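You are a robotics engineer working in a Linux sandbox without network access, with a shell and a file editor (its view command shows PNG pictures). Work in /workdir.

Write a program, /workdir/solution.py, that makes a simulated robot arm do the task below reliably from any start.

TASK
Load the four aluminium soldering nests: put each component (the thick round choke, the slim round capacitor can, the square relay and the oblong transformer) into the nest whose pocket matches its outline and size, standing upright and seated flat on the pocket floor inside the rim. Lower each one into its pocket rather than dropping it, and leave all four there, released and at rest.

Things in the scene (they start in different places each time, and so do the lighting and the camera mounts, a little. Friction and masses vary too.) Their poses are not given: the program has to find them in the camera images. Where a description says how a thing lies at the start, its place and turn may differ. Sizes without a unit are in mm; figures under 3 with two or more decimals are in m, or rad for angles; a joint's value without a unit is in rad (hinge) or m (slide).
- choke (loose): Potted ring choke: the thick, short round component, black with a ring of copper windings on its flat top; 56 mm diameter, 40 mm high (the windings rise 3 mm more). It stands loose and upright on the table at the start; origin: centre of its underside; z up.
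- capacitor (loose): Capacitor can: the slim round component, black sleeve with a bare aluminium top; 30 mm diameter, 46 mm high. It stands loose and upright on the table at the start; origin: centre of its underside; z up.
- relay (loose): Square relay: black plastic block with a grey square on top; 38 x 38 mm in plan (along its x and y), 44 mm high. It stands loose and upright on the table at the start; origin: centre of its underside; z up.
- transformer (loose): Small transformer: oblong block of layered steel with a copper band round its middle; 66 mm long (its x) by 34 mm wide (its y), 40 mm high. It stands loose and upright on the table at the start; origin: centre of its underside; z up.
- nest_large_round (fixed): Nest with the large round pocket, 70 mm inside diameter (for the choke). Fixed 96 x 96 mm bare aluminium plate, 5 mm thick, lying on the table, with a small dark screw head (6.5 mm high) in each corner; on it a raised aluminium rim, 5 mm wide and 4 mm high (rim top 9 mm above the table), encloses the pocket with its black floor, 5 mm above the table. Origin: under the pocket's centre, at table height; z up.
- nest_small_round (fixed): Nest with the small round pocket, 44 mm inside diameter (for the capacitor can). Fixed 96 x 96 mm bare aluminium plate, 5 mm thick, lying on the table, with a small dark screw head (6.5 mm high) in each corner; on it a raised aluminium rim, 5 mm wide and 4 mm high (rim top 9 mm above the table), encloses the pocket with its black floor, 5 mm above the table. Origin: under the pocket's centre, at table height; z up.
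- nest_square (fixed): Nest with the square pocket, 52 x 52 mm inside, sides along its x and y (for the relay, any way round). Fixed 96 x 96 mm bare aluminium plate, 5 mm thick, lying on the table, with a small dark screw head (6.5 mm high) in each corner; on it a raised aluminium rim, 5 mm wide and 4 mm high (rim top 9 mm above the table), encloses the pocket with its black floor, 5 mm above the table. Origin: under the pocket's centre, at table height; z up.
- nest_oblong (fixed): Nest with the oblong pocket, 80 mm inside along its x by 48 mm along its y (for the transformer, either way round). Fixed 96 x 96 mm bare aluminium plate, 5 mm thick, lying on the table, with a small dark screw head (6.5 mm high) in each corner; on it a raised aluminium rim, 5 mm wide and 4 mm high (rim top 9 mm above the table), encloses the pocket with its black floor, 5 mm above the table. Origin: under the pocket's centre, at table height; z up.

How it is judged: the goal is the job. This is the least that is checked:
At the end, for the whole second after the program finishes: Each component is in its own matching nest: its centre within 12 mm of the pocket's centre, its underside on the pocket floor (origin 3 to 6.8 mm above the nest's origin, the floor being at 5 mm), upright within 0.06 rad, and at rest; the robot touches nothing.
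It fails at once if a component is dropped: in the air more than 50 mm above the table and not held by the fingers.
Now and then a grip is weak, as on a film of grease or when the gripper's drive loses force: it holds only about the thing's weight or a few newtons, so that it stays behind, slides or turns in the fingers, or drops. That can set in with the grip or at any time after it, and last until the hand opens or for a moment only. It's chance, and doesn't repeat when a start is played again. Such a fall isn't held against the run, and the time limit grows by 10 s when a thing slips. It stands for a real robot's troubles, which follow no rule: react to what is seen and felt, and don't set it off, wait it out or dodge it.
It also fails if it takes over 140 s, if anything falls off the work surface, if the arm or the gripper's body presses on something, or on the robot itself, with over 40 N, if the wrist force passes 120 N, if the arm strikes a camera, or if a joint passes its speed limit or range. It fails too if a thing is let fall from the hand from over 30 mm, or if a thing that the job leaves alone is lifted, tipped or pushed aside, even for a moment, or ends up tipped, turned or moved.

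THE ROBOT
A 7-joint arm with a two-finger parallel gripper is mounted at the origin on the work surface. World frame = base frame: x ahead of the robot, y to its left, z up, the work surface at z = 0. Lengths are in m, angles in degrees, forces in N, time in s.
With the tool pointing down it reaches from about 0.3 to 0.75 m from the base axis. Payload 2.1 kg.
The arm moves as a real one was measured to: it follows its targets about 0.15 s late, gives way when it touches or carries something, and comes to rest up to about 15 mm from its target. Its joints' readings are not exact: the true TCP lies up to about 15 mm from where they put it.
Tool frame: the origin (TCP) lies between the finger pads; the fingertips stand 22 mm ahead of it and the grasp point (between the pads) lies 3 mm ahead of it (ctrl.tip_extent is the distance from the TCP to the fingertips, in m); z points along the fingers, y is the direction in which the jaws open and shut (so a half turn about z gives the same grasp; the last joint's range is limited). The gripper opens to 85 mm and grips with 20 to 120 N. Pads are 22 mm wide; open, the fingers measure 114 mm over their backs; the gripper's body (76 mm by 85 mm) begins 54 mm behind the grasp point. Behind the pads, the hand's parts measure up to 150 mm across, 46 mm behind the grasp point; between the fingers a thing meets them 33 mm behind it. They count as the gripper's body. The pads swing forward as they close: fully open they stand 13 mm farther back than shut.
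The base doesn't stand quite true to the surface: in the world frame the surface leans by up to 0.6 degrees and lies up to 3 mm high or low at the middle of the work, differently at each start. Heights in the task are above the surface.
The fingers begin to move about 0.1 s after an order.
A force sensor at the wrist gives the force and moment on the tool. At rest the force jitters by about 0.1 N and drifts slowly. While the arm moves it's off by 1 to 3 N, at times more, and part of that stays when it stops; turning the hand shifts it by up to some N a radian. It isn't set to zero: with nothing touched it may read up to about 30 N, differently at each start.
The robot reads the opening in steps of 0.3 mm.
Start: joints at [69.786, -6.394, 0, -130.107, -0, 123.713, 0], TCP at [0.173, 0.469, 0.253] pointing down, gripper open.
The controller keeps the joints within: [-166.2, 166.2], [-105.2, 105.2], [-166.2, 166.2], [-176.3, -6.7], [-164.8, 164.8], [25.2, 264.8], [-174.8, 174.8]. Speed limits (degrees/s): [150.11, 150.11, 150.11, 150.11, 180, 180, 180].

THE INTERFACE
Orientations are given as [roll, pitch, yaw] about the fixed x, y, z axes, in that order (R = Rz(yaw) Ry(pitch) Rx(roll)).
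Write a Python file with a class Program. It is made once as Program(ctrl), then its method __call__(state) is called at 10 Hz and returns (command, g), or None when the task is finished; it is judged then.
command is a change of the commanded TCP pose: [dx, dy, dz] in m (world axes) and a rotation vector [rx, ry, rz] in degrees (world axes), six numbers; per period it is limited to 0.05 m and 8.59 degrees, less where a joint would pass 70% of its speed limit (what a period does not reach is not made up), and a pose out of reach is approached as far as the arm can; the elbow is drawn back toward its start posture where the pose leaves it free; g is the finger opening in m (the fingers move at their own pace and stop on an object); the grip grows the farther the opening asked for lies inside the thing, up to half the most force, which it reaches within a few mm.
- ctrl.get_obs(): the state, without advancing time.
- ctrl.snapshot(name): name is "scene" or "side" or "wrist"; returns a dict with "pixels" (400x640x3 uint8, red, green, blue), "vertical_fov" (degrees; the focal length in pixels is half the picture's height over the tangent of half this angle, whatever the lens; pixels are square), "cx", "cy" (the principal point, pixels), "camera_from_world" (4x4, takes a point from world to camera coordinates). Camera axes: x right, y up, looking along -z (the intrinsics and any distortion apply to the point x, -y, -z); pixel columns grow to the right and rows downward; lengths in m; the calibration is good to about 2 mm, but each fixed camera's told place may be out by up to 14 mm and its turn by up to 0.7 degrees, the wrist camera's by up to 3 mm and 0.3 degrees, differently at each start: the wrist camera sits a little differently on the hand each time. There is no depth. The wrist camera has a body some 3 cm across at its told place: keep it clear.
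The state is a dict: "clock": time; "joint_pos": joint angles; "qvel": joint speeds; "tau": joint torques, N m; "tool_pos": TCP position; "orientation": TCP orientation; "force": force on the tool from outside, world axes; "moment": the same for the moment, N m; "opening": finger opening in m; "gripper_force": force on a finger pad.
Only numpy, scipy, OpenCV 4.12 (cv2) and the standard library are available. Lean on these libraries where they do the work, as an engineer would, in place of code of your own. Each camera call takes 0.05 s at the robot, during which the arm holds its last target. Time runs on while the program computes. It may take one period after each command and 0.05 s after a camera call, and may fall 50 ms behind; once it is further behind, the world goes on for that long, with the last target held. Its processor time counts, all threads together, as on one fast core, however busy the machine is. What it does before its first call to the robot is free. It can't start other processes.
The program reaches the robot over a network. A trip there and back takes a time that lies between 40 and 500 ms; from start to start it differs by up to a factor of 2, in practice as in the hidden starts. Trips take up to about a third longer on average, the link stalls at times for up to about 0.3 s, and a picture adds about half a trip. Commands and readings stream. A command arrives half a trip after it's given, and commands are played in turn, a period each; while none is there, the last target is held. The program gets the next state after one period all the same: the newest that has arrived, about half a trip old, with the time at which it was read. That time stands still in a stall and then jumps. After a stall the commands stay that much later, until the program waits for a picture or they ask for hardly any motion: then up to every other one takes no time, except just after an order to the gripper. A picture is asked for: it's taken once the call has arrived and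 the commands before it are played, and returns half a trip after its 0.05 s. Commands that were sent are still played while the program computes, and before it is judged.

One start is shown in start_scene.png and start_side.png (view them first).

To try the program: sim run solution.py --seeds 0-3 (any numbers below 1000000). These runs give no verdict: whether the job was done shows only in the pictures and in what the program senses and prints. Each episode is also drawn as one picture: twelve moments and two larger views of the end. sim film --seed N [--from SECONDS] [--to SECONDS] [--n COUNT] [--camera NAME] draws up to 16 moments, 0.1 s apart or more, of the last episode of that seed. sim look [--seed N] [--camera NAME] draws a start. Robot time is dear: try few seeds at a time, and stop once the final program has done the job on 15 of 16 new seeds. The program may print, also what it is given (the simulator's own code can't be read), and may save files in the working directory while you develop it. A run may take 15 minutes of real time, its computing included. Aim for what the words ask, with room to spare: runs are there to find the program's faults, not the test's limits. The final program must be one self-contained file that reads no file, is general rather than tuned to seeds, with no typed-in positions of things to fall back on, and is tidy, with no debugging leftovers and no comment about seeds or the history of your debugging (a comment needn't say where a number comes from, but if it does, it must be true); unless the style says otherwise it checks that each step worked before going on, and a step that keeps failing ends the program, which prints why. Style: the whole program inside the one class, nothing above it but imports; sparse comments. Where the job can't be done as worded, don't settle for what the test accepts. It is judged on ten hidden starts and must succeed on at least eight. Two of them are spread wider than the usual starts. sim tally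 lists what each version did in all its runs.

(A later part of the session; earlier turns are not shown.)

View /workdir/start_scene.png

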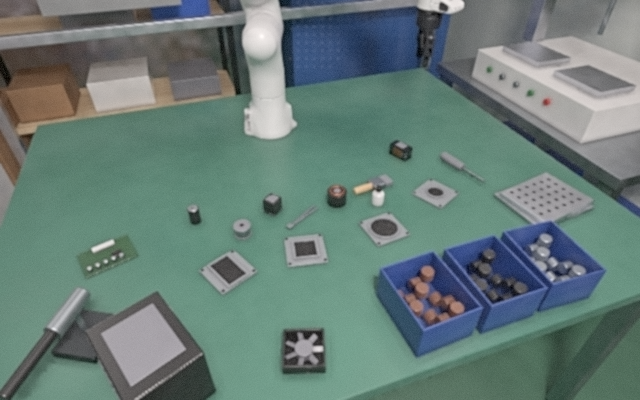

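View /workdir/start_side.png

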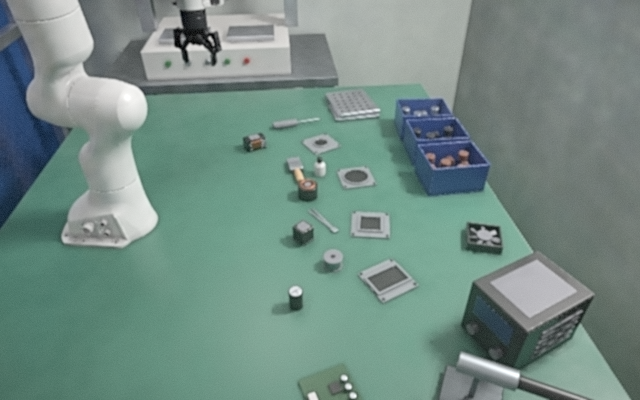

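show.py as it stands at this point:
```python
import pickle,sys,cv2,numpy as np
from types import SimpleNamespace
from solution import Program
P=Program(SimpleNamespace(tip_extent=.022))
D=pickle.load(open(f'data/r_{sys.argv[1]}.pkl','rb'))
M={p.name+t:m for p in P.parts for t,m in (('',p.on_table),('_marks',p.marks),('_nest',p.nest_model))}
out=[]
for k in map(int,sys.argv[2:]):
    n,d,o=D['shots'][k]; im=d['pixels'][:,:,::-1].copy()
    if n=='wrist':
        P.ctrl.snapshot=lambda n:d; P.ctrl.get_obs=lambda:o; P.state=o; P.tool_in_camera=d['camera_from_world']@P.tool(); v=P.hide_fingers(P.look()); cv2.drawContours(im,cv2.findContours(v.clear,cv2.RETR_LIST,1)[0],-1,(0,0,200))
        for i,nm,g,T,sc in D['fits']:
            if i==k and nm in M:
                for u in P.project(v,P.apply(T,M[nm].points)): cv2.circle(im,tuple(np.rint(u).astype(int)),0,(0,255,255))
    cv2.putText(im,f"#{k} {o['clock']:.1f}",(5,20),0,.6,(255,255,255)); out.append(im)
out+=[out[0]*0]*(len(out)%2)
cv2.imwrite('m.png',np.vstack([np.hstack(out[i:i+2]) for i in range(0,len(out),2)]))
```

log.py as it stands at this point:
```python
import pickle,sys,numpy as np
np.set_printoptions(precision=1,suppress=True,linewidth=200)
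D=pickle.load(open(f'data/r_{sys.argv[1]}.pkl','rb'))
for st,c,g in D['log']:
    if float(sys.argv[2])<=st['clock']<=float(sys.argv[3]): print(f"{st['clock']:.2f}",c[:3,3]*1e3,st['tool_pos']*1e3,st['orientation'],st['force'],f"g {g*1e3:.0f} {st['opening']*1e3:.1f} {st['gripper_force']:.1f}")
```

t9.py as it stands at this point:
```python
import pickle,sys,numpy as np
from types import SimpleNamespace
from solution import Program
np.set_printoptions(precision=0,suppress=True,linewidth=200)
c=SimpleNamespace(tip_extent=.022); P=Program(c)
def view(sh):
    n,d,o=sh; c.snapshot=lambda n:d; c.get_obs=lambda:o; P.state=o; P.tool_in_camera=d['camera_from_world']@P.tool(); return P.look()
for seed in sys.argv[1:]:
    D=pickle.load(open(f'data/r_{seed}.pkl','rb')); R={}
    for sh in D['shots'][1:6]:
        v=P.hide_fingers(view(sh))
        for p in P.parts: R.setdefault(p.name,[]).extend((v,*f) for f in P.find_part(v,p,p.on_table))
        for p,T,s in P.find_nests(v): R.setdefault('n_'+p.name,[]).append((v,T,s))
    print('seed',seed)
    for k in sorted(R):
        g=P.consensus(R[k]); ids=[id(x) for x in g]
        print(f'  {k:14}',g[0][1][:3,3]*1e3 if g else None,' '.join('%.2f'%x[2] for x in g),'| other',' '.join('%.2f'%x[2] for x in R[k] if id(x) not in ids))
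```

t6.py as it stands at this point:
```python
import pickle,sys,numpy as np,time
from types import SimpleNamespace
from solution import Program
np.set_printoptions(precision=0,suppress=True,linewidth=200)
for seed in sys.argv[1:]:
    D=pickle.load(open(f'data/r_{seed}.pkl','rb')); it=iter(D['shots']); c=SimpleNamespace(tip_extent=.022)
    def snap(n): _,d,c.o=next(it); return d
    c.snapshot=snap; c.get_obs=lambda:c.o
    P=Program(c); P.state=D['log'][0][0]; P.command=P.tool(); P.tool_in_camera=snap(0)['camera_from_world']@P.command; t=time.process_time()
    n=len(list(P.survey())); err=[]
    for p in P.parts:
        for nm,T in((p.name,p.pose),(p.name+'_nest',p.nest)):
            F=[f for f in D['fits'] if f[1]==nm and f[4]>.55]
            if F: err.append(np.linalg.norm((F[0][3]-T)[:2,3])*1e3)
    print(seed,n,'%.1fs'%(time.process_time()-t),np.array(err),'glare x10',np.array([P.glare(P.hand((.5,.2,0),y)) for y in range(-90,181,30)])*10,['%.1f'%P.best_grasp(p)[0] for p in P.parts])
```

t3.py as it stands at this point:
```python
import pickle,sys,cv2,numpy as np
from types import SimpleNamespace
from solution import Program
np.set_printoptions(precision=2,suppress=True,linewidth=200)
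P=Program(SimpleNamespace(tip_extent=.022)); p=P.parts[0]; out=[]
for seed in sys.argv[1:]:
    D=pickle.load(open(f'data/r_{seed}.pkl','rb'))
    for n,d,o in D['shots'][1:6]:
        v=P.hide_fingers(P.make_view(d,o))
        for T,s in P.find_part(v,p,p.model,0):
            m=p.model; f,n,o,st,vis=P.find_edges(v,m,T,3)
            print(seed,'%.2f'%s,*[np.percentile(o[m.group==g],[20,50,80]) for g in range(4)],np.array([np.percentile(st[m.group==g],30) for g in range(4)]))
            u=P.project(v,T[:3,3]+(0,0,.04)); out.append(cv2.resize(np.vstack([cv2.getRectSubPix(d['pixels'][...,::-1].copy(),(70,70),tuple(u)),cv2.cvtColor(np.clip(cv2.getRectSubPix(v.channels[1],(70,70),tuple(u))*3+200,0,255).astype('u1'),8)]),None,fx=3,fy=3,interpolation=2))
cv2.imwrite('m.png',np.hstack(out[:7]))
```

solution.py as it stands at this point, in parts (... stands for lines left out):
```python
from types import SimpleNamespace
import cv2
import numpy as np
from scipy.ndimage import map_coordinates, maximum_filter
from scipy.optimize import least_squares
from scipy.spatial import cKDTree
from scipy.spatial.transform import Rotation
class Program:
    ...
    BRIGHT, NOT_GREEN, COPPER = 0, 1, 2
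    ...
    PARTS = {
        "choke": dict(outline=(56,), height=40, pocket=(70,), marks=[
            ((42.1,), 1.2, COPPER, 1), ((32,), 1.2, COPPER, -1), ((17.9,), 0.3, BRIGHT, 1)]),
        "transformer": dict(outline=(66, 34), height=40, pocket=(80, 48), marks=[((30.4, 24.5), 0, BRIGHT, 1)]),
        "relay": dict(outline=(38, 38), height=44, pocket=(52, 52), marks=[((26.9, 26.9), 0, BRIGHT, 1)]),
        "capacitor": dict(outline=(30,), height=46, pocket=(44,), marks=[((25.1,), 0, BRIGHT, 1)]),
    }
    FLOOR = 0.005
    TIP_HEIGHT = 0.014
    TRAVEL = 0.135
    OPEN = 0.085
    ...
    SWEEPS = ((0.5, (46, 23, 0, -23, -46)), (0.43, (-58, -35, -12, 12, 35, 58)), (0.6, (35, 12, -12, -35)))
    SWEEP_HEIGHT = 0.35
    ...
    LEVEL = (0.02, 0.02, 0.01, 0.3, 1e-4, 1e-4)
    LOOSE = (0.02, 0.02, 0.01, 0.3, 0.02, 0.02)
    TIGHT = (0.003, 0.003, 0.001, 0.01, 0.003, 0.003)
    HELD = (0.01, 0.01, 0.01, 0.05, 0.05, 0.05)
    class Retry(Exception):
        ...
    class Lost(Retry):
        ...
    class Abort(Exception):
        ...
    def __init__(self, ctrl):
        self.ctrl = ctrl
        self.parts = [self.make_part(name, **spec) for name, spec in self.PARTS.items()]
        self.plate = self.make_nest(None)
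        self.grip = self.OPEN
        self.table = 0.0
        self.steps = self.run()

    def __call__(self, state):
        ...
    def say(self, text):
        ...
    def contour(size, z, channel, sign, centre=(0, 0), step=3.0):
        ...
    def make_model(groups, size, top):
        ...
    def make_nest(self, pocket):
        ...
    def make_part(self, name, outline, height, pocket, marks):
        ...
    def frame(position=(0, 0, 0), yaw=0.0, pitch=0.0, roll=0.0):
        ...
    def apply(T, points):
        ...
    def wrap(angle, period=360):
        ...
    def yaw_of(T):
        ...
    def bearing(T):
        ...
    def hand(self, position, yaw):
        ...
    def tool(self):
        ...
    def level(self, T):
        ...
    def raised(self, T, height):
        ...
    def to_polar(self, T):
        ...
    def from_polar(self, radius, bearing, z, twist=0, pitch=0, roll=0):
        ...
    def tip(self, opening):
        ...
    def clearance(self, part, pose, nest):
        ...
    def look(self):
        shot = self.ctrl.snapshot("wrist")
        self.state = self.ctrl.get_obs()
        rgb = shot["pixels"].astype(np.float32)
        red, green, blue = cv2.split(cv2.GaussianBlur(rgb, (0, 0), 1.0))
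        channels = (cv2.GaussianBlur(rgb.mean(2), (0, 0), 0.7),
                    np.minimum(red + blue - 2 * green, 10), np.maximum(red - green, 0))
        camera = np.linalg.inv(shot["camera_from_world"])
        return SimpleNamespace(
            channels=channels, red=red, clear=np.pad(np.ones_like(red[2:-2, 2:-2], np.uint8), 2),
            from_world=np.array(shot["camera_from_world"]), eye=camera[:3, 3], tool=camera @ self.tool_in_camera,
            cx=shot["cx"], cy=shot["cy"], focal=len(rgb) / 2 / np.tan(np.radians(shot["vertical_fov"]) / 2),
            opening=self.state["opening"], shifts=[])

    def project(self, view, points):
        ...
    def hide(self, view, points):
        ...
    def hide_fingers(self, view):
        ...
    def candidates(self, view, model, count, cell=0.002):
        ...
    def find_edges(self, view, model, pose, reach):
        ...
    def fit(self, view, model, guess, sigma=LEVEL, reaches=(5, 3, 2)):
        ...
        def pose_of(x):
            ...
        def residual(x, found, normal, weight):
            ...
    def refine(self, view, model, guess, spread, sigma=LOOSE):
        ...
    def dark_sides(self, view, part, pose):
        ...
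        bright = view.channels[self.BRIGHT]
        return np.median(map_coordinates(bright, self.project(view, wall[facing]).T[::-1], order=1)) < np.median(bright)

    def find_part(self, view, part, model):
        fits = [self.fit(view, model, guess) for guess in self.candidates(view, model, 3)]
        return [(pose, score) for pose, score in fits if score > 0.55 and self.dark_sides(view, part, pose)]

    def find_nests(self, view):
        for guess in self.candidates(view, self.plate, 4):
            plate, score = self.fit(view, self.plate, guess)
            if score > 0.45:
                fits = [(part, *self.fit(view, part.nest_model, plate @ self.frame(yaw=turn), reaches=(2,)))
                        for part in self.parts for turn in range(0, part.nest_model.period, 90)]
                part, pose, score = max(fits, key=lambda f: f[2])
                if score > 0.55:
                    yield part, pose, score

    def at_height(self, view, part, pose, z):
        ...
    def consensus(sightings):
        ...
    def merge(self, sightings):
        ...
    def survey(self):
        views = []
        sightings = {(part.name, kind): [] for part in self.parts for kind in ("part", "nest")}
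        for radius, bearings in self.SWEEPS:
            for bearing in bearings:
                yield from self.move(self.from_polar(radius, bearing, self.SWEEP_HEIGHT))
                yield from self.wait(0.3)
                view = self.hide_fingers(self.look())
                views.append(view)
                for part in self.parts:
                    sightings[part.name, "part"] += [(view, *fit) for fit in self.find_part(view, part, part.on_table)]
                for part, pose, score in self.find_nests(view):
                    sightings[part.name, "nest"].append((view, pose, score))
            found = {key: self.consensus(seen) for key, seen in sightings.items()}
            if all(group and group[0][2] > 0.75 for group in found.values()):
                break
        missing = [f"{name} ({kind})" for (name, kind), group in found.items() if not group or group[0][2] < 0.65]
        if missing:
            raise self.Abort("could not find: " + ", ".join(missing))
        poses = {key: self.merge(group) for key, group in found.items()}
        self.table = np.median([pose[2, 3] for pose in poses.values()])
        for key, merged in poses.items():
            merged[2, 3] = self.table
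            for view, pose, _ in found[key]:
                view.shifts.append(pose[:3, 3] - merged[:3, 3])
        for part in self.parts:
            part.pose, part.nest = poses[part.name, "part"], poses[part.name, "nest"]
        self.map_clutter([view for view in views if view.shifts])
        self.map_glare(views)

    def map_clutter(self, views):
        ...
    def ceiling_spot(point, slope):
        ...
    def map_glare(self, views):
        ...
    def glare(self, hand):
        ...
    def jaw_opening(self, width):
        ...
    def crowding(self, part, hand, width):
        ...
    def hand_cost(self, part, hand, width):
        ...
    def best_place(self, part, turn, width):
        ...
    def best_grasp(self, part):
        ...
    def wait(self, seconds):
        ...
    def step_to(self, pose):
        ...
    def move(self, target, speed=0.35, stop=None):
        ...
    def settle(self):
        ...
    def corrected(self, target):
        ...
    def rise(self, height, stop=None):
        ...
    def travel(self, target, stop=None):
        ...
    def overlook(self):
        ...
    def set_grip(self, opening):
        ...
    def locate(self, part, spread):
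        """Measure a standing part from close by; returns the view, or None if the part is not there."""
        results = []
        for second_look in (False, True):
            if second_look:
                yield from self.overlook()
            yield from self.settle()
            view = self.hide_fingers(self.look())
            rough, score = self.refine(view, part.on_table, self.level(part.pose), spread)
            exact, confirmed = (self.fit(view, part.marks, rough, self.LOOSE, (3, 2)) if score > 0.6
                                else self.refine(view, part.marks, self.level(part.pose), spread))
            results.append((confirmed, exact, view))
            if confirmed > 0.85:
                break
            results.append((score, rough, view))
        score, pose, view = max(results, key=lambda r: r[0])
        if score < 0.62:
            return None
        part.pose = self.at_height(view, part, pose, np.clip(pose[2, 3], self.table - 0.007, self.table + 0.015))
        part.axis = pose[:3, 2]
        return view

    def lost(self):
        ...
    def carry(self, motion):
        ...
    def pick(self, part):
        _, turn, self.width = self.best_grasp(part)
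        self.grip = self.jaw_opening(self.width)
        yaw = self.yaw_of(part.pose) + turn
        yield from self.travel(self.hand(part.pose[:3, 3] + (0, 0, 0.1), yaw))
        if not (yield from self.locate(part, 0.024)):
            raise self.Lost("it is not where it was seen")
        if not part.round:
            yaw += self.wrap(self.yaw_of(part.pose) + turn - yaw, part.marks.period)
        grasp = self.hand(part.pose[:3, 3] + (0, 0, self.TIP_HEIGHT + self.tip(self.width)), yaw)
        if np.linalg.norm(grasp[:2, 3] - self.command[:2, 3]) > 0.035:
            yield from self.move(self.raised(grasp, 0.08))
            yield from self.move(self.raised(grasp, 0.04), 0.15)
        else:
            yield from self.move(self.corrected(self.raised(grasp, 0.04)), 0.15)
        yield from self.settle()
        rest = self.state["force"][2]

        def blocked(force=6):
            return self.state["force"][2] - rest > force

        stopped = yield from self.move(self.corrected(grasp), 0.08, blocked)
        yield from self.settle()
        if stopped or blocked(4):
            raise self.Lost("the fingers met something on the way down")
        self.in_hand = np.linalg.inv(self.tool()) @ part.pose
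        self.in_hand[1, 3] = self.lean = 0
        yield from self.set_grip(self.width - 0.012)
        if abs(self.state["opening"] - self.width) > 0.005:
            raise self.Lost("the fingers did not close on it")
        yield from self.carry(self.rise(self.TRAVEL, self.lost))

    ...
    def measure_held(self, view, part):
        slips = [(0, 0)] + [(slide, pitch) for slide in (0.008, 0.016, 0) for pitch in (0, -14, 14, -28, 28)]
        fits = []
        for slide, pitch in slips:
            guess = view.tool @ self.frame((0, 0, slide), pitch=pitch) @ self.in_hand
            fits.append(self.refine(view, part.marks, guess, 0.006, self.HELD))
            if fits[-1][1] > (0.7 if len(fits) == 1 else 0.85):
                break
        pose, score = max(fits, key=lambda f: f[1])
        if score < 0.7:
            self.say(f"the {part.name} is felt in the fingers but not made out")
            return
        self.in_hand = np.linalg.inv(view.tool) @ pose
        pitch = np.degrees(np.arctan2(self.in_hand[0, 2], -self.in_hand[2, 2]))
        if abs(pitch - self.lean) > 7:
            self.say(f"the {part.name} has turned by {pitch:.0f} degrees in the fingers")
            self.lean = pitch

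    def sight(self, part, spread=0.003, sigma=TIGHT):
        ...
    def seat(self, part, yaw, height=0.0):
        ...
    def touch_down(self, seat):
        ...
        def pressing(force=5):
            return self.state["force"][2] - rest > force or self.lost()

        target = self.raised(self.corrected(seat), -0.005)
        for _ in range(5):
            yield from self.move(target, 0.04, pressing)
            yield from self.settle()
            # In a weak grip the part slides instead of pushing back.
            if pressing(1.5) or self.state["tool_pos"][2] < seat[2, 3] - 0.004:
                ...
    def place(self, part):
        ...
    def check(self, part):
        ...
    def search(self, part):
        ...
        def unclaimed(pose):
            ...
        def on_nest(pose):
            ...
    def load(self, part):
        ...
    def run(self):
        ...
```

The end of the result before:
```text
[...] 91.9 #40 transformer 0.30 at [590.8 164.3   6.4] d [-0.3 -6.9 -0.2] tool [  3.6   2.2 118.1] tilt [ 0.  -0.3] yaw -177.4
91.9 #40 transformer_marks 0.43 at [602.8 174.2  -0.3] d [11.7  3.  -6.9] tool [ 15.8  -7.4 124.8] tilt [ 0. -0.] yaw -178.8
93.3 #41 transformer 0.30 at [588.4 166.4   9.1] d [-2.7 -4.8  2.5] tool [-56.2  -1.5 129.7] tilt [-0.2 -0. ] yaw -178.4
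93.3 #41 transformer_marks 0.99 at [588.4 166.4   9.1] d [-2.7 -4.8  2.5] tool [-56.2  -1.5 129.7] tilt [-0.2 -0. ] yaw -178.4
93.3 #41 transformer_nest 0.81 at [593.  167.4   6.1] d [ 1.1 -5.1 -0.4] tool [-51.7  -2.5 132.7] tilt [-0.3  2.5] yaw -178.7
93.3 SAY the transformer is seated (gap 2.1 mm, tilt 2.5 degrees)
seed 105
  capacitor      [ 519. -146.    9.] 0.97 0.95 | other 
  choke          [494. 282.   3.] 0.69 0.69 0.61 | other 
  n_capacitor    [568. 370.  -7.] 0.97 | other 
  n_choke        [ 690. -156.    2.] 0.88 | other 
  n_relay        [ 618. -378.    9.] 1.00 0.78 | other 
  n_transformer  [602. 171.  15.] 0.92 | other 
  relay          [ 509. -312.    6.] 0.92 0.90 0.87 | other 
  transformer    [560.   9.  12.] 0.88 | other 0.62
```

```bash
cd /workdir; python3 show.py 105 1 2 3 4 34 36 39 40; python3 log.py 105 86 92 | awk 'NR%2' | cut -c1-130
```

View /workdir/m.png

```text
86.08 [589.1 167.3  85.2] [587.  167.9  85.4] [-179.5    1.     2.1] [3.  0.5 1.2] g 22 33.2 44.5
86.55 [590.4 168.4  69.9] [587.1 167.7  85.3] [-179.7    0.9    2.1] [3.1 0.4 1.4] g 22 33.2 44.5
86.73 [590.4 168.4  69.9] [587.1 167.8  82.7] [-179.7    0.7    2.1] [3.4 0.6 2.2] g 22 33.2 44.5
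86.94 [590.4 168.4  69.9] [586.1 169.4  67.8] [-179.8    0.3    1.9] [2.9 0.8 0.6] g 22 33.2 44.5
87.15 [590.4 168.4  69.1] [587.2 169.2  65.7] [-179.8    0.1    1.9] [2.8 0.3 1.5] g 22 33.2 44.5
87.55 [590.8 168.8  63.5] [587.5 169.   65.7] [-179.9   -0.     1.9] [3.  0.6 1.6] g 22 33.2 44.5
87.75 [591.3 169.4  56.1] [587.5 168.8  65.7] [-179.9   -0.     1.9] [3.  0.6 1.3] g 22 33.2 44.5
87.93 [591.7 169.8  50.6] [587.1 168.9  63.7] [180.    0.    1.9] [2.8 0.5 1.9] g 22 33.2 44.5
88.15 [591.7 169.8  49.7] [586.5 169.3  54.5] [179.9   0.1   1.7] [2.9 0.7 1.1] g 22 33.2 44.5
88.27 [591.7 169.8  49.7] [586.4 169.4  50.2] [179.9   0.    1.7] [3.  0.5 1.3] g 22 33.2 44.5
88.55 [591.7 169.8  48.2] [586.7 169.4  48. ] [179.9  -0.1   1.7] [3.  0.6 1.6] g 22 33.2 44.5
88.74 [591.7 169.8  46.7] [586.8 169.3  48. ] [179.8  -0.1   1.7] [2.9 0.2 1.5] g 22 33.2 44.5
88.79 [591.7 169.8  46.7] [586.8 169.3  48. ] [179.8  -0.1   1.7] [3.1 0.3 1.5] g 22 33.2 44.5
89.15 [591.7 169.8  46.7] [586.6 169.1  46.1] [179.8  -0.1   1.7] [2.6 0.2 2.7] g 22 33.2 44.6
89.35 [591.7 169.8  46.7] [586.8 169.1  46.1] [179.7  -0.1   1.7] [3.  0.4 1.7] g 22 33.2 44.5
89.89 [591.7 169.8  46.7] [586.8 169.   46.1] [179.7  -0.1   1.7] [2.8 0.4 1.9] g 64 33.2 44.5
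90.08 [591.7 169.8  46.7] [587.1 169.   46.2] [179.7  -0.2   1.7] [2.7 0.7 2.8] g 64 44.1 0.0
90.28 [591.7 169.8  46.7] [587.5 169.   46.3] [179.7  -0.3   1.7] [2.9 0.4 3. ] g 64 64.1 0.0
90.49 [584.1 167.6  57.6] [587.5 169.   46.3] [179.7  -0.3   1.7] [3.  0.2 3.1] g 64 64.1 0.0
90.69 [584.1 167.6  98.8] [587.5 169.   46.3] [179.6  -0.3   1.7] [2.9 0.3 3. ] g 64 64.1 0.0
90.89 [584.1 167.6 125.5] [590.5 170.   55.7] [179.7  -0.8   1.7] [2.9 0.9 0.5] g 64 64.1 0.0
91.09 [584.1 167.6 125.5] [595.  170.7 100.5] [179.7  -1.1   1.7] [ 3.  -0.2  4.6] g 64 64.1 0.0
91.28 [584.1 167.6 125.5] [592.  169.6 130.6] [179.5  -1.    1.7] [3.1 0.3 4.5] g 64 64.1 0.0
91.47 [584.1 167.6 125.5] [587.4 168.2 125.9] [179.3  -0.3   1.7] [3.1 0.4 3. ] g 64 64.1 0.0
91.68 [584.1 167.6 134. ] [586.9 167.9 124.5] [179.3  -0.1   1.7] [3.3 0.3 3.1] g 64 64.1 0.0
```

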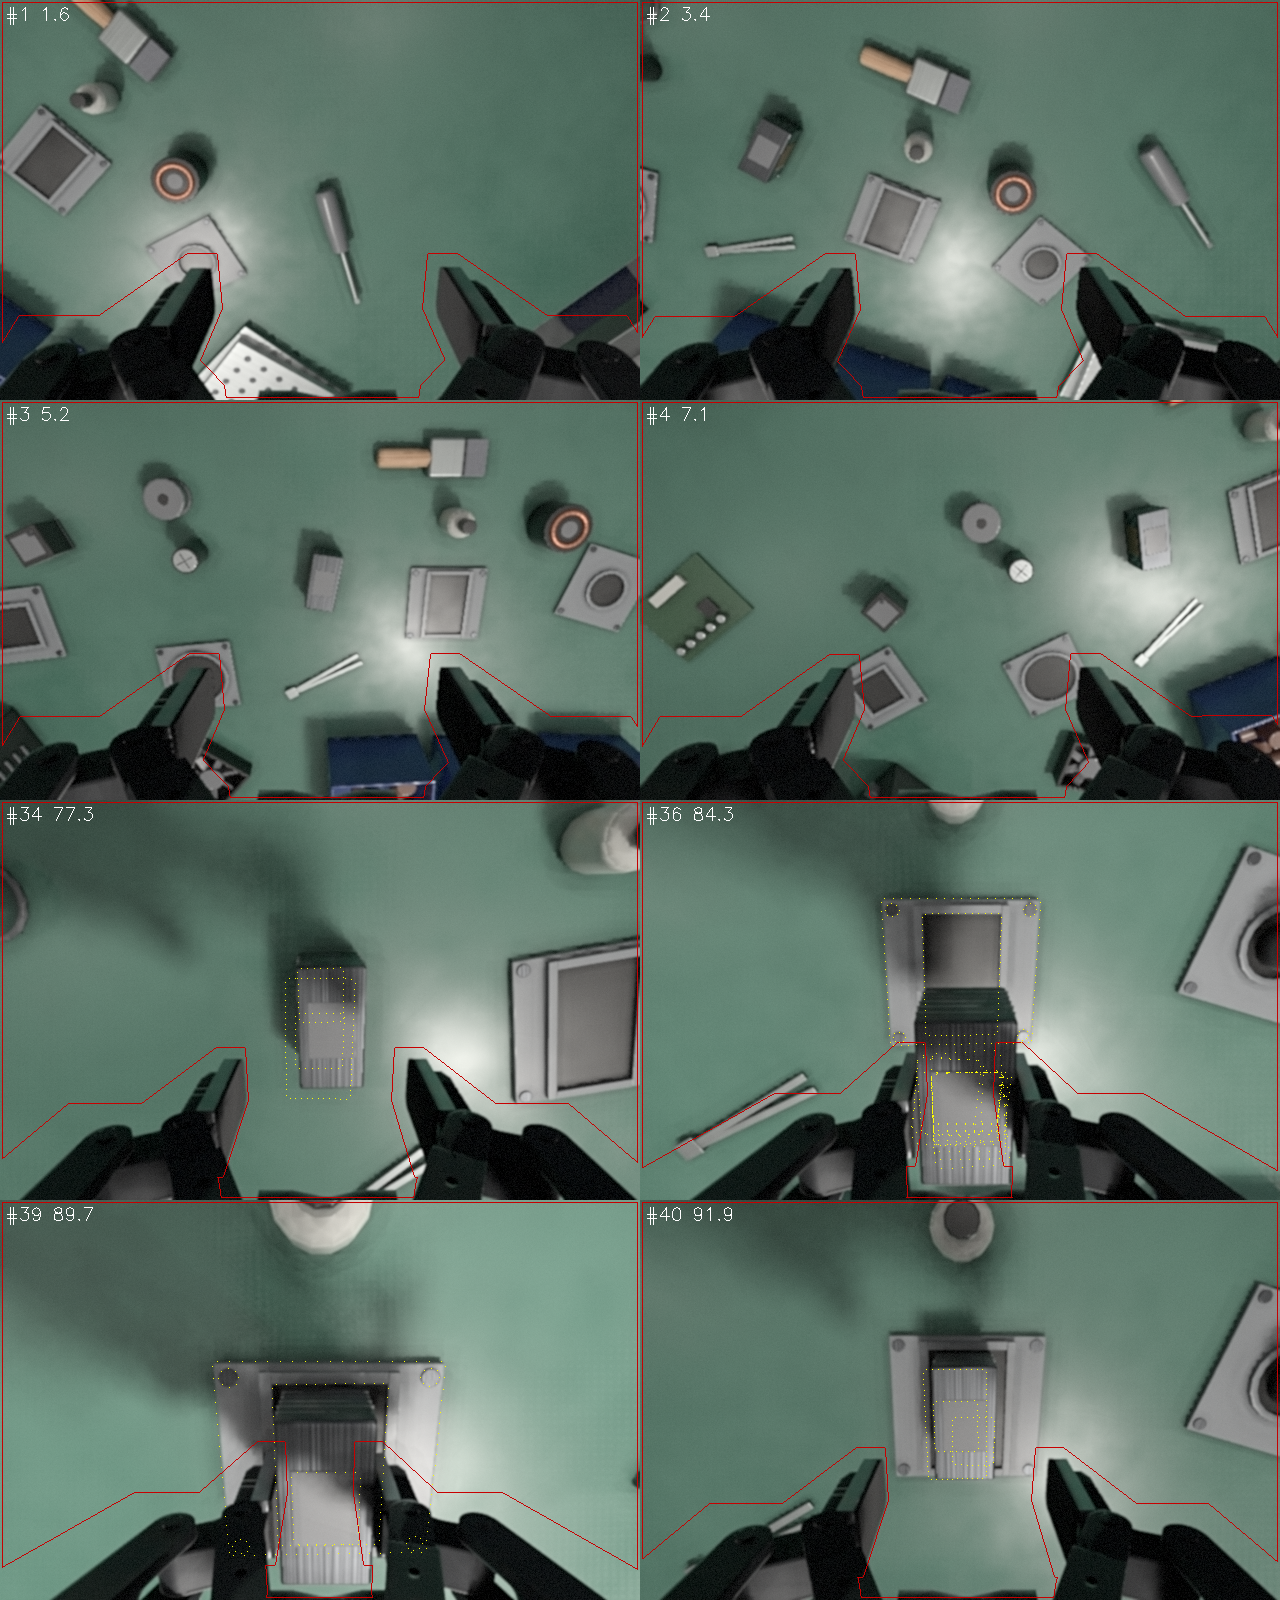

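```bash
cd /workdir; cat > t3.py <<'E'
exec(open('t9.py').read().split('for seed')[0])
np.set_printoptions(precision=1); p=P.parts[0]
for seed in sys.argv[1:]:
    D=pickle.load(open(f'data/r_{seed}.pkl','rb'))
    for sh in D['shots'][1:6]:
        v=P.hide_fingers(view(sh))
        for T,s in P.find_part(v,p,p.on_table):
            m=p.on_table; f,n,o,st,vis=P.find_edges(v,m,T,4)
            print(seed,'%.2f'%s,'z %.0f'%(T[2,3]*1e3),*[np.percentile(o[m.group==g],[20,50,80]) for g in range(4)],np.array([np.percentile(st[m.group==g],30) for g in range(4)]))
E
python3 t3.py 105 11 5 2 13 12
```

```text
105 0.61 z 11 [-2.8 -2.  -0.9] [0.5 0.6 0.9] [-0.9 -0.8 -0.7] [-0.1  0.1  0.2] [ 4.3  9.2  8.7 12.9]
105 0.69 z 3 [-2.5 -1.5 -0.9] [0.5 0.8 1. ] [-1.  -0.9 -0.8] [0.  0.2 0.3] [ 4.8  9.3  8.6 15.1]
105 0.69 z -1 [-2.3 -1.2 -0.5] [0.3 0.6 1. ] [-1.2 -1.  -0.9] [0.  0.2 0.5] [ 4.   8.7  7.6 18.7]
11 0.76 z 8 [-2.  -1.5 -1.5] [0.7 1.  1.3] [-1.3 -1.1 -1. ] [0.2 0.4 0.9] [ 4.9  8.5  7.4 20.4]
11 0.66 z 3 [-2.4 -2.  -1.3] [0.7 0.9 1. ] [-1.3 -1.2 -1.1] [0.1 0.3 0.5] [ 5.2  7.8  7.1 18.2]
5 0.73 z 15 [-2.  -1.5 -0.8] [0.5 0.7 1. ] [-1.3 -1.2 -0.9] [0.1 0.3 0.6] [ 3.9  7.3  5.8 20.2]
5 0.77 z 5 [-2.  -1.5 -0.9] [0.6 0.9 1.1] [-1.2 -1.1 -1. ] [0.2 0.4 0.6] [ 4.2  8.4  7.2 19.1]
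5 0.75 z 1 [-2.5 -1.5  0.2] [0.3 0.5 0.8] [-1.4 -1.2 -1.1] [0.1 0.2 0.5] [ 5.1  9.3  8.  17.8]
2 0.76 z 11 [-2.  -1.5 -1. ] [0.4 0.6 1. ] [-1.2 -1.  -0.8] [0.  0.2 0.5] [ 4.   6.9  6.1 19.5]
2 0.82 z 3 [-2.  -1.5 -1. ] [0.5 0.9 1.4] [-1.2 -1.  -0.8] [0.  0.2 0.5] [ 4.4  8.4  7.3 21.9]
2 0.71 z -1 [-2.5 -1.5 -0.3] [0.3 0.7 1. ] [-1.1 -1.  -0.9] [-0.2  0.   0.2] [ 5.   9.5  8.4 17.6]
13 0.96 z 7 [-1.5 -1.  -0.7] [0.2 0.3 0.6] [-0.9 -0.7 -0.5] [0.1 0.2 0.4] [ 3.8  7.7  7.3 17.2]
13 0.94 z 3 [-1.5 -1.  -0.6] [0.3 0.5 0.7] [-1.  -0.7 -0.6] [0.  0.2 0.3] [ 5.1  9.   8.8 19.8]
13 0.59 z -2 [-3.5 -2.   0.1] [0.1 0.3 0.4] [-0.7 -0.6 -0.5] [-1.3 -1.   4.5] [ 3.2 10.6 10.4  6.4]
12 0.87 z 9 [-1.5 -1.   0. ] [0.2 0.6 1. ] [-0.7 -0.5 -0.4] [0.1 0.3 0.4] [ 4.6  9.   8.4 17.4]
12 0.92 z 5 [-1.5 -1.1 -0.8] [0.3 0.7 1. ] [-0.9 -0.8 -0.7] [0.1 0.2 0.4] [ 4.8  8.1  7.7 19.4]
```

```bash
cd /workdir; python3 t9.py 105 11 5 2 13 12 7 8 9 10 > a.txt; sed -i 's/np.minimum(red + blue - 2 \* green, 10)/np.minimum(0.7 * (red - green) + 1.5 * (blue - green), 10)/' solution.py;  python3 t9.py 105 11 5 2 13 12 7 8 9 10 > b.txt; paste <(cut -c1-17,35-75 a.txt | awk '{printf "%-62s\n",$0}') <(cut -c35-90 b.txt); python3 t3.py 105 11
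```

```text
seed 105                                                      	
  capacitor      .] 0.97 0.95 | other                         	.] 0.96 0.93 0.57 | other 0.59
  choke          0.69 0.69 0.61 | other                       	0.93 0.84 0.79 | other 
  n_capacitor    0.97 | other                                 	0.97 | other 
  n_choke        .] 0.88 | other                              	.] 0.88 | other 
  n_relay        .] 1.00 0.78 | other                         	.] 1.00 0.78 | other 
  n_transformer  0.92 | other                                 	0.92 | other 
  relay          .] 0.92 0.90 0.87 | other                    	.] 0.90 0.89 0.86 | other 
  transformer    0.88 | other 0.62                            	0.92 | other 0.61
seed 11                                                       	
  capacitor      .] 1.00 0.99 0.96 | other 0.58 0.62 0.59     	.] 0.99 0.97 0.94 | other 0.58 0.61 0.60
  choke          .] 0.76 0.66 | other                         	.] 0.94 0.91 | other 
  n_capacitor    1.00 0.98 0.96 | other                       	1.00 1.00 0.96 | other 
  n_choke        1.00 0.98 0.96 0.96 | other                  	1.00 0.98 0.96 0.96 | other 
  n_relay        .] 1.00 0.98 0.94 | other                    	.] 1.00 0.98 0.94 | other 
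  n_transformer  1.00 1.00 0.98 | other                       	1.00 1.00 0.98 | other 
  relay          0.95 0.92 0.91 | other                       	0.95 0.94 0.91 | other 
  transformer    1.00 0.98 0.93 | other 0.56                  	1.00 0.98 0.98 | other 0.55
seed 5                                                        	
  capacitor      1.00 0.98 0.96 | other                       	1.00 0.97 0.95 | other 
  choke          0.77 0.75 0.73 | other                       	0.91 0.88 0.84 | other 
  n_capacitor    1.00 0.98 0.96 | other                       	1.00 0.98 0.98 | other 
  n_choke        .] 0.98 0.94 0.94 | other                    	.] 0.98 0.94 0.94 | other 
  n_relay        .] 1.00 1.00 1.00 0.90 | other               	.] 1.00 1.00 0.94 0.87 | other 
  n_transformer  1.00 0.97 0.96 0.87 | other                  	1.00 0.97 0.96 0.86 | other 
  relay          0.98 0.97 0.91 | other                       	0.97 0.97 0.91 | other 
  transformer    .] 0.99 0.97 | other 0.75                    	.] 0.99 0.98 | other 0.74
seed 2                                                        	
  capacitor      .] 0.98 0.96 | other 0.57                    	.] 0.97 0.95 | other 0.56
  choke          0.82 0.76 0.71 | other                       	0.92 0.90 0.81 | other 
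  n_capacitor    0.92 0.77 | other                            	0.92 0.78 | other 
  n_choke        .] 0.96 0.96 0.83 | other                    	.] 0.96 0.94 0.82 | other 
  n_relay        0.94 0.88 0.86 | other                       	0.94 0.92 0.88 | other 
  n_transformer  .] 1.00 0.94 0.94 | other                    	.] 1.00 0.94 0.94 | other 
  relay          0.95 0.94 0.90 | other 0.59                  	0.94 0.92 0.87 | other 0.60
  transformer    0.95 0.95 0.91 0.88 | other                  	0.96 0.96 0.95 0.90 | other 
seed 13                                                       	
  capacitor      0.98 0.96 0.89 | other                       	0.97 0.93 0.78 | other 
  choke          0.96 0.94 0.59 | other                       	0.98 0.94 0.56 | other 
  n_capacitor    .] 1.00 0.96 0.94 | other                    	.] 1.00 0.96 0.91 | other 
  n_choke        1.00 1.00 0.95 0.94 | other                  	1.00 1.00 0.97 0.97 | other 
  n_relay        1.00 1.00 0.95 | other                       	1.00 1.00 0.95 | other 
  n_transformer  0.98 0.97 0.85 | other                       	0.98 0.97 0.85 | other 
  relay          .] 0.94 0.92 0.87 | other                    	.] 0.93 0.91 0.85 | other 
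  transformer    0.90 0.72 | other                            	0.90 0.76 | other 
seed 12                                                       	
  capacitor      1.00 0.97 0.95 | other 0.56 0.58 0.61 0.5    	1.00 0.92 0.91 | other 0.57 0.58
  choke          .] 0.92 0.87 | other                         	.] 0.96 0.94 | other 
  n_capacitor    .] 1.00 0.98 0.89 | other                    	.] 1.00 1.00 0.90 | other 
  n_choke        1.00 1.00 0.96 | other                       	1.00 1.00 0.96 | other 
  n_relay        0.97 0.96 0.91 | other                       	0.99 0.96 0.96 | other 
  n_transformer  .] 0.98 0.88 | other                         	.] 0.98 0.82 | other 
  relay          0.98 0.90 0.89 | other                       	0.97 0.90 0.88 | other 
  transformer    0.91 0.87 0.83 | other 0.77                  	0.95 0.93 0.85 | other 0.76
seed 7                                                        	
  capacitor      1.00 0.98 0.98 | other                       	1.00 0.98 0.97 | other 
  choke          .] 0.84 0.74 0.71 | other                    	.] 0.89 0.88 0.81 | other 
  n_capacitor    .] 0.94 0.92 | other                         	.] 0.96 0.92 | other 
  n_choke        0.96 0.89 0.86 0.85 | other                  	0.96 0.89 0.86 0.85 | other 
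  n_relay        0.93 0.87 0.85 | other                       	0.93 0.87 0.85 | other 
  n_transformer  0.97 0.96 0.76 | other                       	0.97 0.96 0.77 | other 
  relay          0.97 0.95 0.88 | other                       	0.96 0.93 0.87 | other 
  transformer    1.00 0.96 0.93 | other 0.66                  	1.00 0.99 0.97 | other 0.65
seed 8                                                        	
  capacitor      1.00 0.93 0.91 | other 0.55 0.59 0.65 0.5    	0.99 0.91 0.89 | other 0.55 0.59 0.63 0.57 0.72
  choke          .] 0.99 0.87 0.78 | other                    	.] 1.00 0.94 0.91 | other 
  n_capacitor    .] 1.00 1.00 0.89 | other                    	.] 1.00 0.98 0.89 | other 
  n_choke        0.96 0.94 0.94 | other                       	0.96 0.94 0.94 | other 
  n_relay        .] 0.98 0.92 | other                         	.] 0.98 0.92 | other 
  n_transformer  1.00 0.99 0.98 | other                       	1.00 0.99 0.98 | other 
  relay          0.93 0.92 0.83 | other                       	0.92 0.91 0.80 | other 
  transformer    0.89 0.87 0.81 | other                       	0.94 0.91 0.87 | other 
seed 9                                                        	
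  capacitor      1.00 0.98 0.96 | other                       	0.99 0.94 0.93 | other 
  choke          .] 0.87 0.87 0.82 0.73 | other               	.] 0.94 0.93 0.89 0.76 | other 
  n_capacitor    1.00 0.96 0.94 0.92 | other                  	1.00 0.96 0.94 0.92 | other 
  n_choke        1.00 0.96 0.93 | other                       	1.00 0.96 0.92 | other 
  n_relay        .] 1.00 0.98 0.96 | other                    	.] 1.00 0.98 0.96 | other 
  n_transformer  0.98 0.94 0.94 | other                       	0.98 0.94 0.92 | other 
  relay          0.93 0.88 | other                            	0.90 0.85 | other 
  transformer    .] 0.96 0.82 0.80 | other                    	.] 0.96 0.89 0.83 | other 
seed 10                                                       	
  capacitor      .] 1.00 0.99 | other                         	.] 1.00 0.98 | other 
  choke          1.00 0.94 0.84 | other                       	1.00 0.97 0.94 | other 
  n_capacitor    1.00 0.96 0.88 | other                       	1.00 0.96 0.90 | other 
  n_choke        1.00 0.94 0.92 | other                       	1.00 0.92 0.90 | other 
  n_relay        1.00 0.94 | other                            	1.00 0.94 | other 
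  n_transformer  .] 0.94 0.93 0.91 | other                    	.] 0.94 0.93 0.91 | other 
  relay          0.99 0.96 0.92 0.86 | other                  	0.97 0.95 0.89 0.84 | other 
  transformer    0.94 0.90 | other 0.70                       	0.95 0.91 | other 0.70
105 0.84 z 15 [-1.7 -1.4 -0. ] [0.3 0.4 0.7] [-1.  -0.8 -0.8] [-0.2 -0.   0.1] [ 3.5  9.2  8.6 12.9]
105 0.93 z 9 [-1.8 -1.3 -0.5] [0.4 0.5 0.7] [-1.3 -1.1 -0.9] [-0.   0.1  0.2] [ 4.   9.3  8.6 15.5]
105 0.79 z 1 [-2. -1.  0.] [0.2 0.5 0.8] [-1.2 -1.1 -1. ] [0.  0.3 0.4] [ 3.8  8.8  7.7 18.9]
11 0.94 z 15 [-1.5 -1.5 -0.9] [0.5 0.6 0.9] [-1.5 -1.3 -1.2] [0.2 0.3 0.5] [ 4.   8.6  7.4 20.5]
11 0.91 z 10 [-1.5 -1.4 -0.7] [0.4 0.6 0.7] [-1.6 -1.3 -1.2] [-0.   0.2  0.3] [ 4.3  7.9  7.  18.1]
```

```bash
cd /workdir; python3 - <<'E'
s=open('solution.py').read()
def rep(a,b):
    global s
    assert a in s, a
    s=s.replace(a,b)
rep('''    def find_nests(self, view):''','''    def find_parts(self, view):
        """Sightings of all parts; where two match at one spot, the better has it."""
        seen = [(part, *fit) for part in self.parts for fit in self.find_part(view, part, part.on_table)]
        tops = [self.project(view, pose[:3, 3] + (0, 0, part.height)) for part, pose, _ in seen]
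        return [mine for mine, top in zip(seen, tops)
                if not any(rival[2] > mine[2] and np.linalg.norm(spot - top) < 12 for rival, spot in zip(seen, tops))]

    def find_nests(self, view):''')
rep('''                for part in self.parts:
                    sightings[part.name, "part"] += [(view, *fit) for fit in self.find_part(view, part, part.on_table)]
                for part, pose, score in self.find_nests(view):
                    sightings[part.name, "nest"].append((view, pose, score))
''','''                for kind, seen in (("part", self.find_parts(view)), ("nest", self.find_nests(view))):
                    for part, pose, score in seen:
                        sightings[part.name, kind].append((view, pose, score))
''')
rep("        if score < 0.62:","        if score < 0.68:")
rep("            if fits[-1][1] > (0.7 if len(fits) == 1 else 0.85):","            if fits[-1][1] > 0.85:")
rep('''        if score < 0.7:
            self.say(f"the {part.name} is felt''','''        if score <= 0.85:
            self.say(f"the {part.name} is felt''')
rep('''        self.in_hand = np.linalg.inv(view.tool) @ pose
''','''        self.in_hand = np.linalg.inv(view.tool) @ pose
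        self.jaw_centre = self.apply(self.in_hand, np.array([0, 0, part.height]))[1]
''')
rep("        self.in_hand[1, 3] = self.lean = 0\n","        self.in_hand[1, 3] = self.jaw_centre\n        self.lean = 0.0\n")
rep("        self.table = 0.0\n","        self.table = 0.0\n        self.jaw_centre = 0.0\n")
rep("seat[2, 3] - 0.004","seat[2, 3] - 0.006")
rep('''        channels = (cv2.GaussianBlur(rgb.mean(2), (0, 0), 0.7),
                    np.minimum(0.7 * (red - green) + 1.5 * (blue - green), 10), np.maximum(red - green, 0))
''','''        # Weighted so that copper reads about the same as grey.
        not_green = np.minimum(0.7 * (red - green) + 1.5 * (blue - green), 10)
        channels = (cv2.GaussianBlur(rgb.mean(2), (0, 0), 0.7), not_green, np.maximum(red - green, 0))
''')
open('solution.py','w').write(s)
E
OMP_NUM_THREADS=1 python3 t6.py 105 7 10 13
cat > t10.py <<'E'
exec(open('t9.py').read().split('for seed')[0])
R={}
for seed in sys.argv[1:]:
    D=pickle.load(open(f'data/r_{seed}.pkl','rb')); done=set()
    for i,nm,g,T,sc in D['fits']:
        if nm.endswith('marks') and D['shots'][i][2]['gripper_force']>3 and i not in done:
            done.add(i); p=[p for p in P.parts if nm.startswith(p.name)][0]; R.setdefault(p.name,[]).append(P.refine(view(D['shots'][i]),p.marks,g,.006,P.HELD)[1])
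for k in R: print(k,len(R[k]),np.round(sorted(R[k])[:10],2).tolist())
E
python3 t10.py 2 3 4 5 7 8 9 10 11 12 13 105
```

```text
105 61 2.0s [ 6.  2.  8. 10.  5.  7.  7.  6.] glare x10 [0. 0. 0. 6. 8. 1. 0. 0. 0. 1.] ['0.6', '10.6', '0.8', '1.3']
7 61 2.0s [ 5.  5. 10.  8. 10.  7. 10.  4.] glare x10 [0. 0. 1. 6. 2. 0. 0. 0. 0. 1.] ['0.0', '7.3', '3.8', '1.0']
10 61 2.1s [ 9.  5. 13.  6.  6.  4.  9.  6.] glare x10 [0. 0. 0. 0. 0. 0. 0. 1. 3. 1.] ['0.0', '3.2', '0.3', '0.2']
13 61 2.0s [ 9.  3. 10.  3.] glare x10 [0. 0. 0. 0. 0. 2. 7. 3. 0. 1.] ['0.0', '2.8', '0.5', '0.0']
choke 51 [0.92, 0.94, 0.94, 0.95, 0.95, 0.95, 0.95, 0.95, 0.96, 0.96]
capacitor 44 [0.96, 0.96, 0.96, 1.0, 1.0, 1.0, 1.0, 1.0, 1.0, 1.0]
relay 52 [0.94, 0.96, 0.97, 0.97, 0.97, 0.97, 0.97, 0.97, 0.97, 0.97]
transformer 44 [0.57, 0.74, 0.76, 0.78, 0.91, 0.94, 0.97, 0.97, 0.97, 0.97]
```

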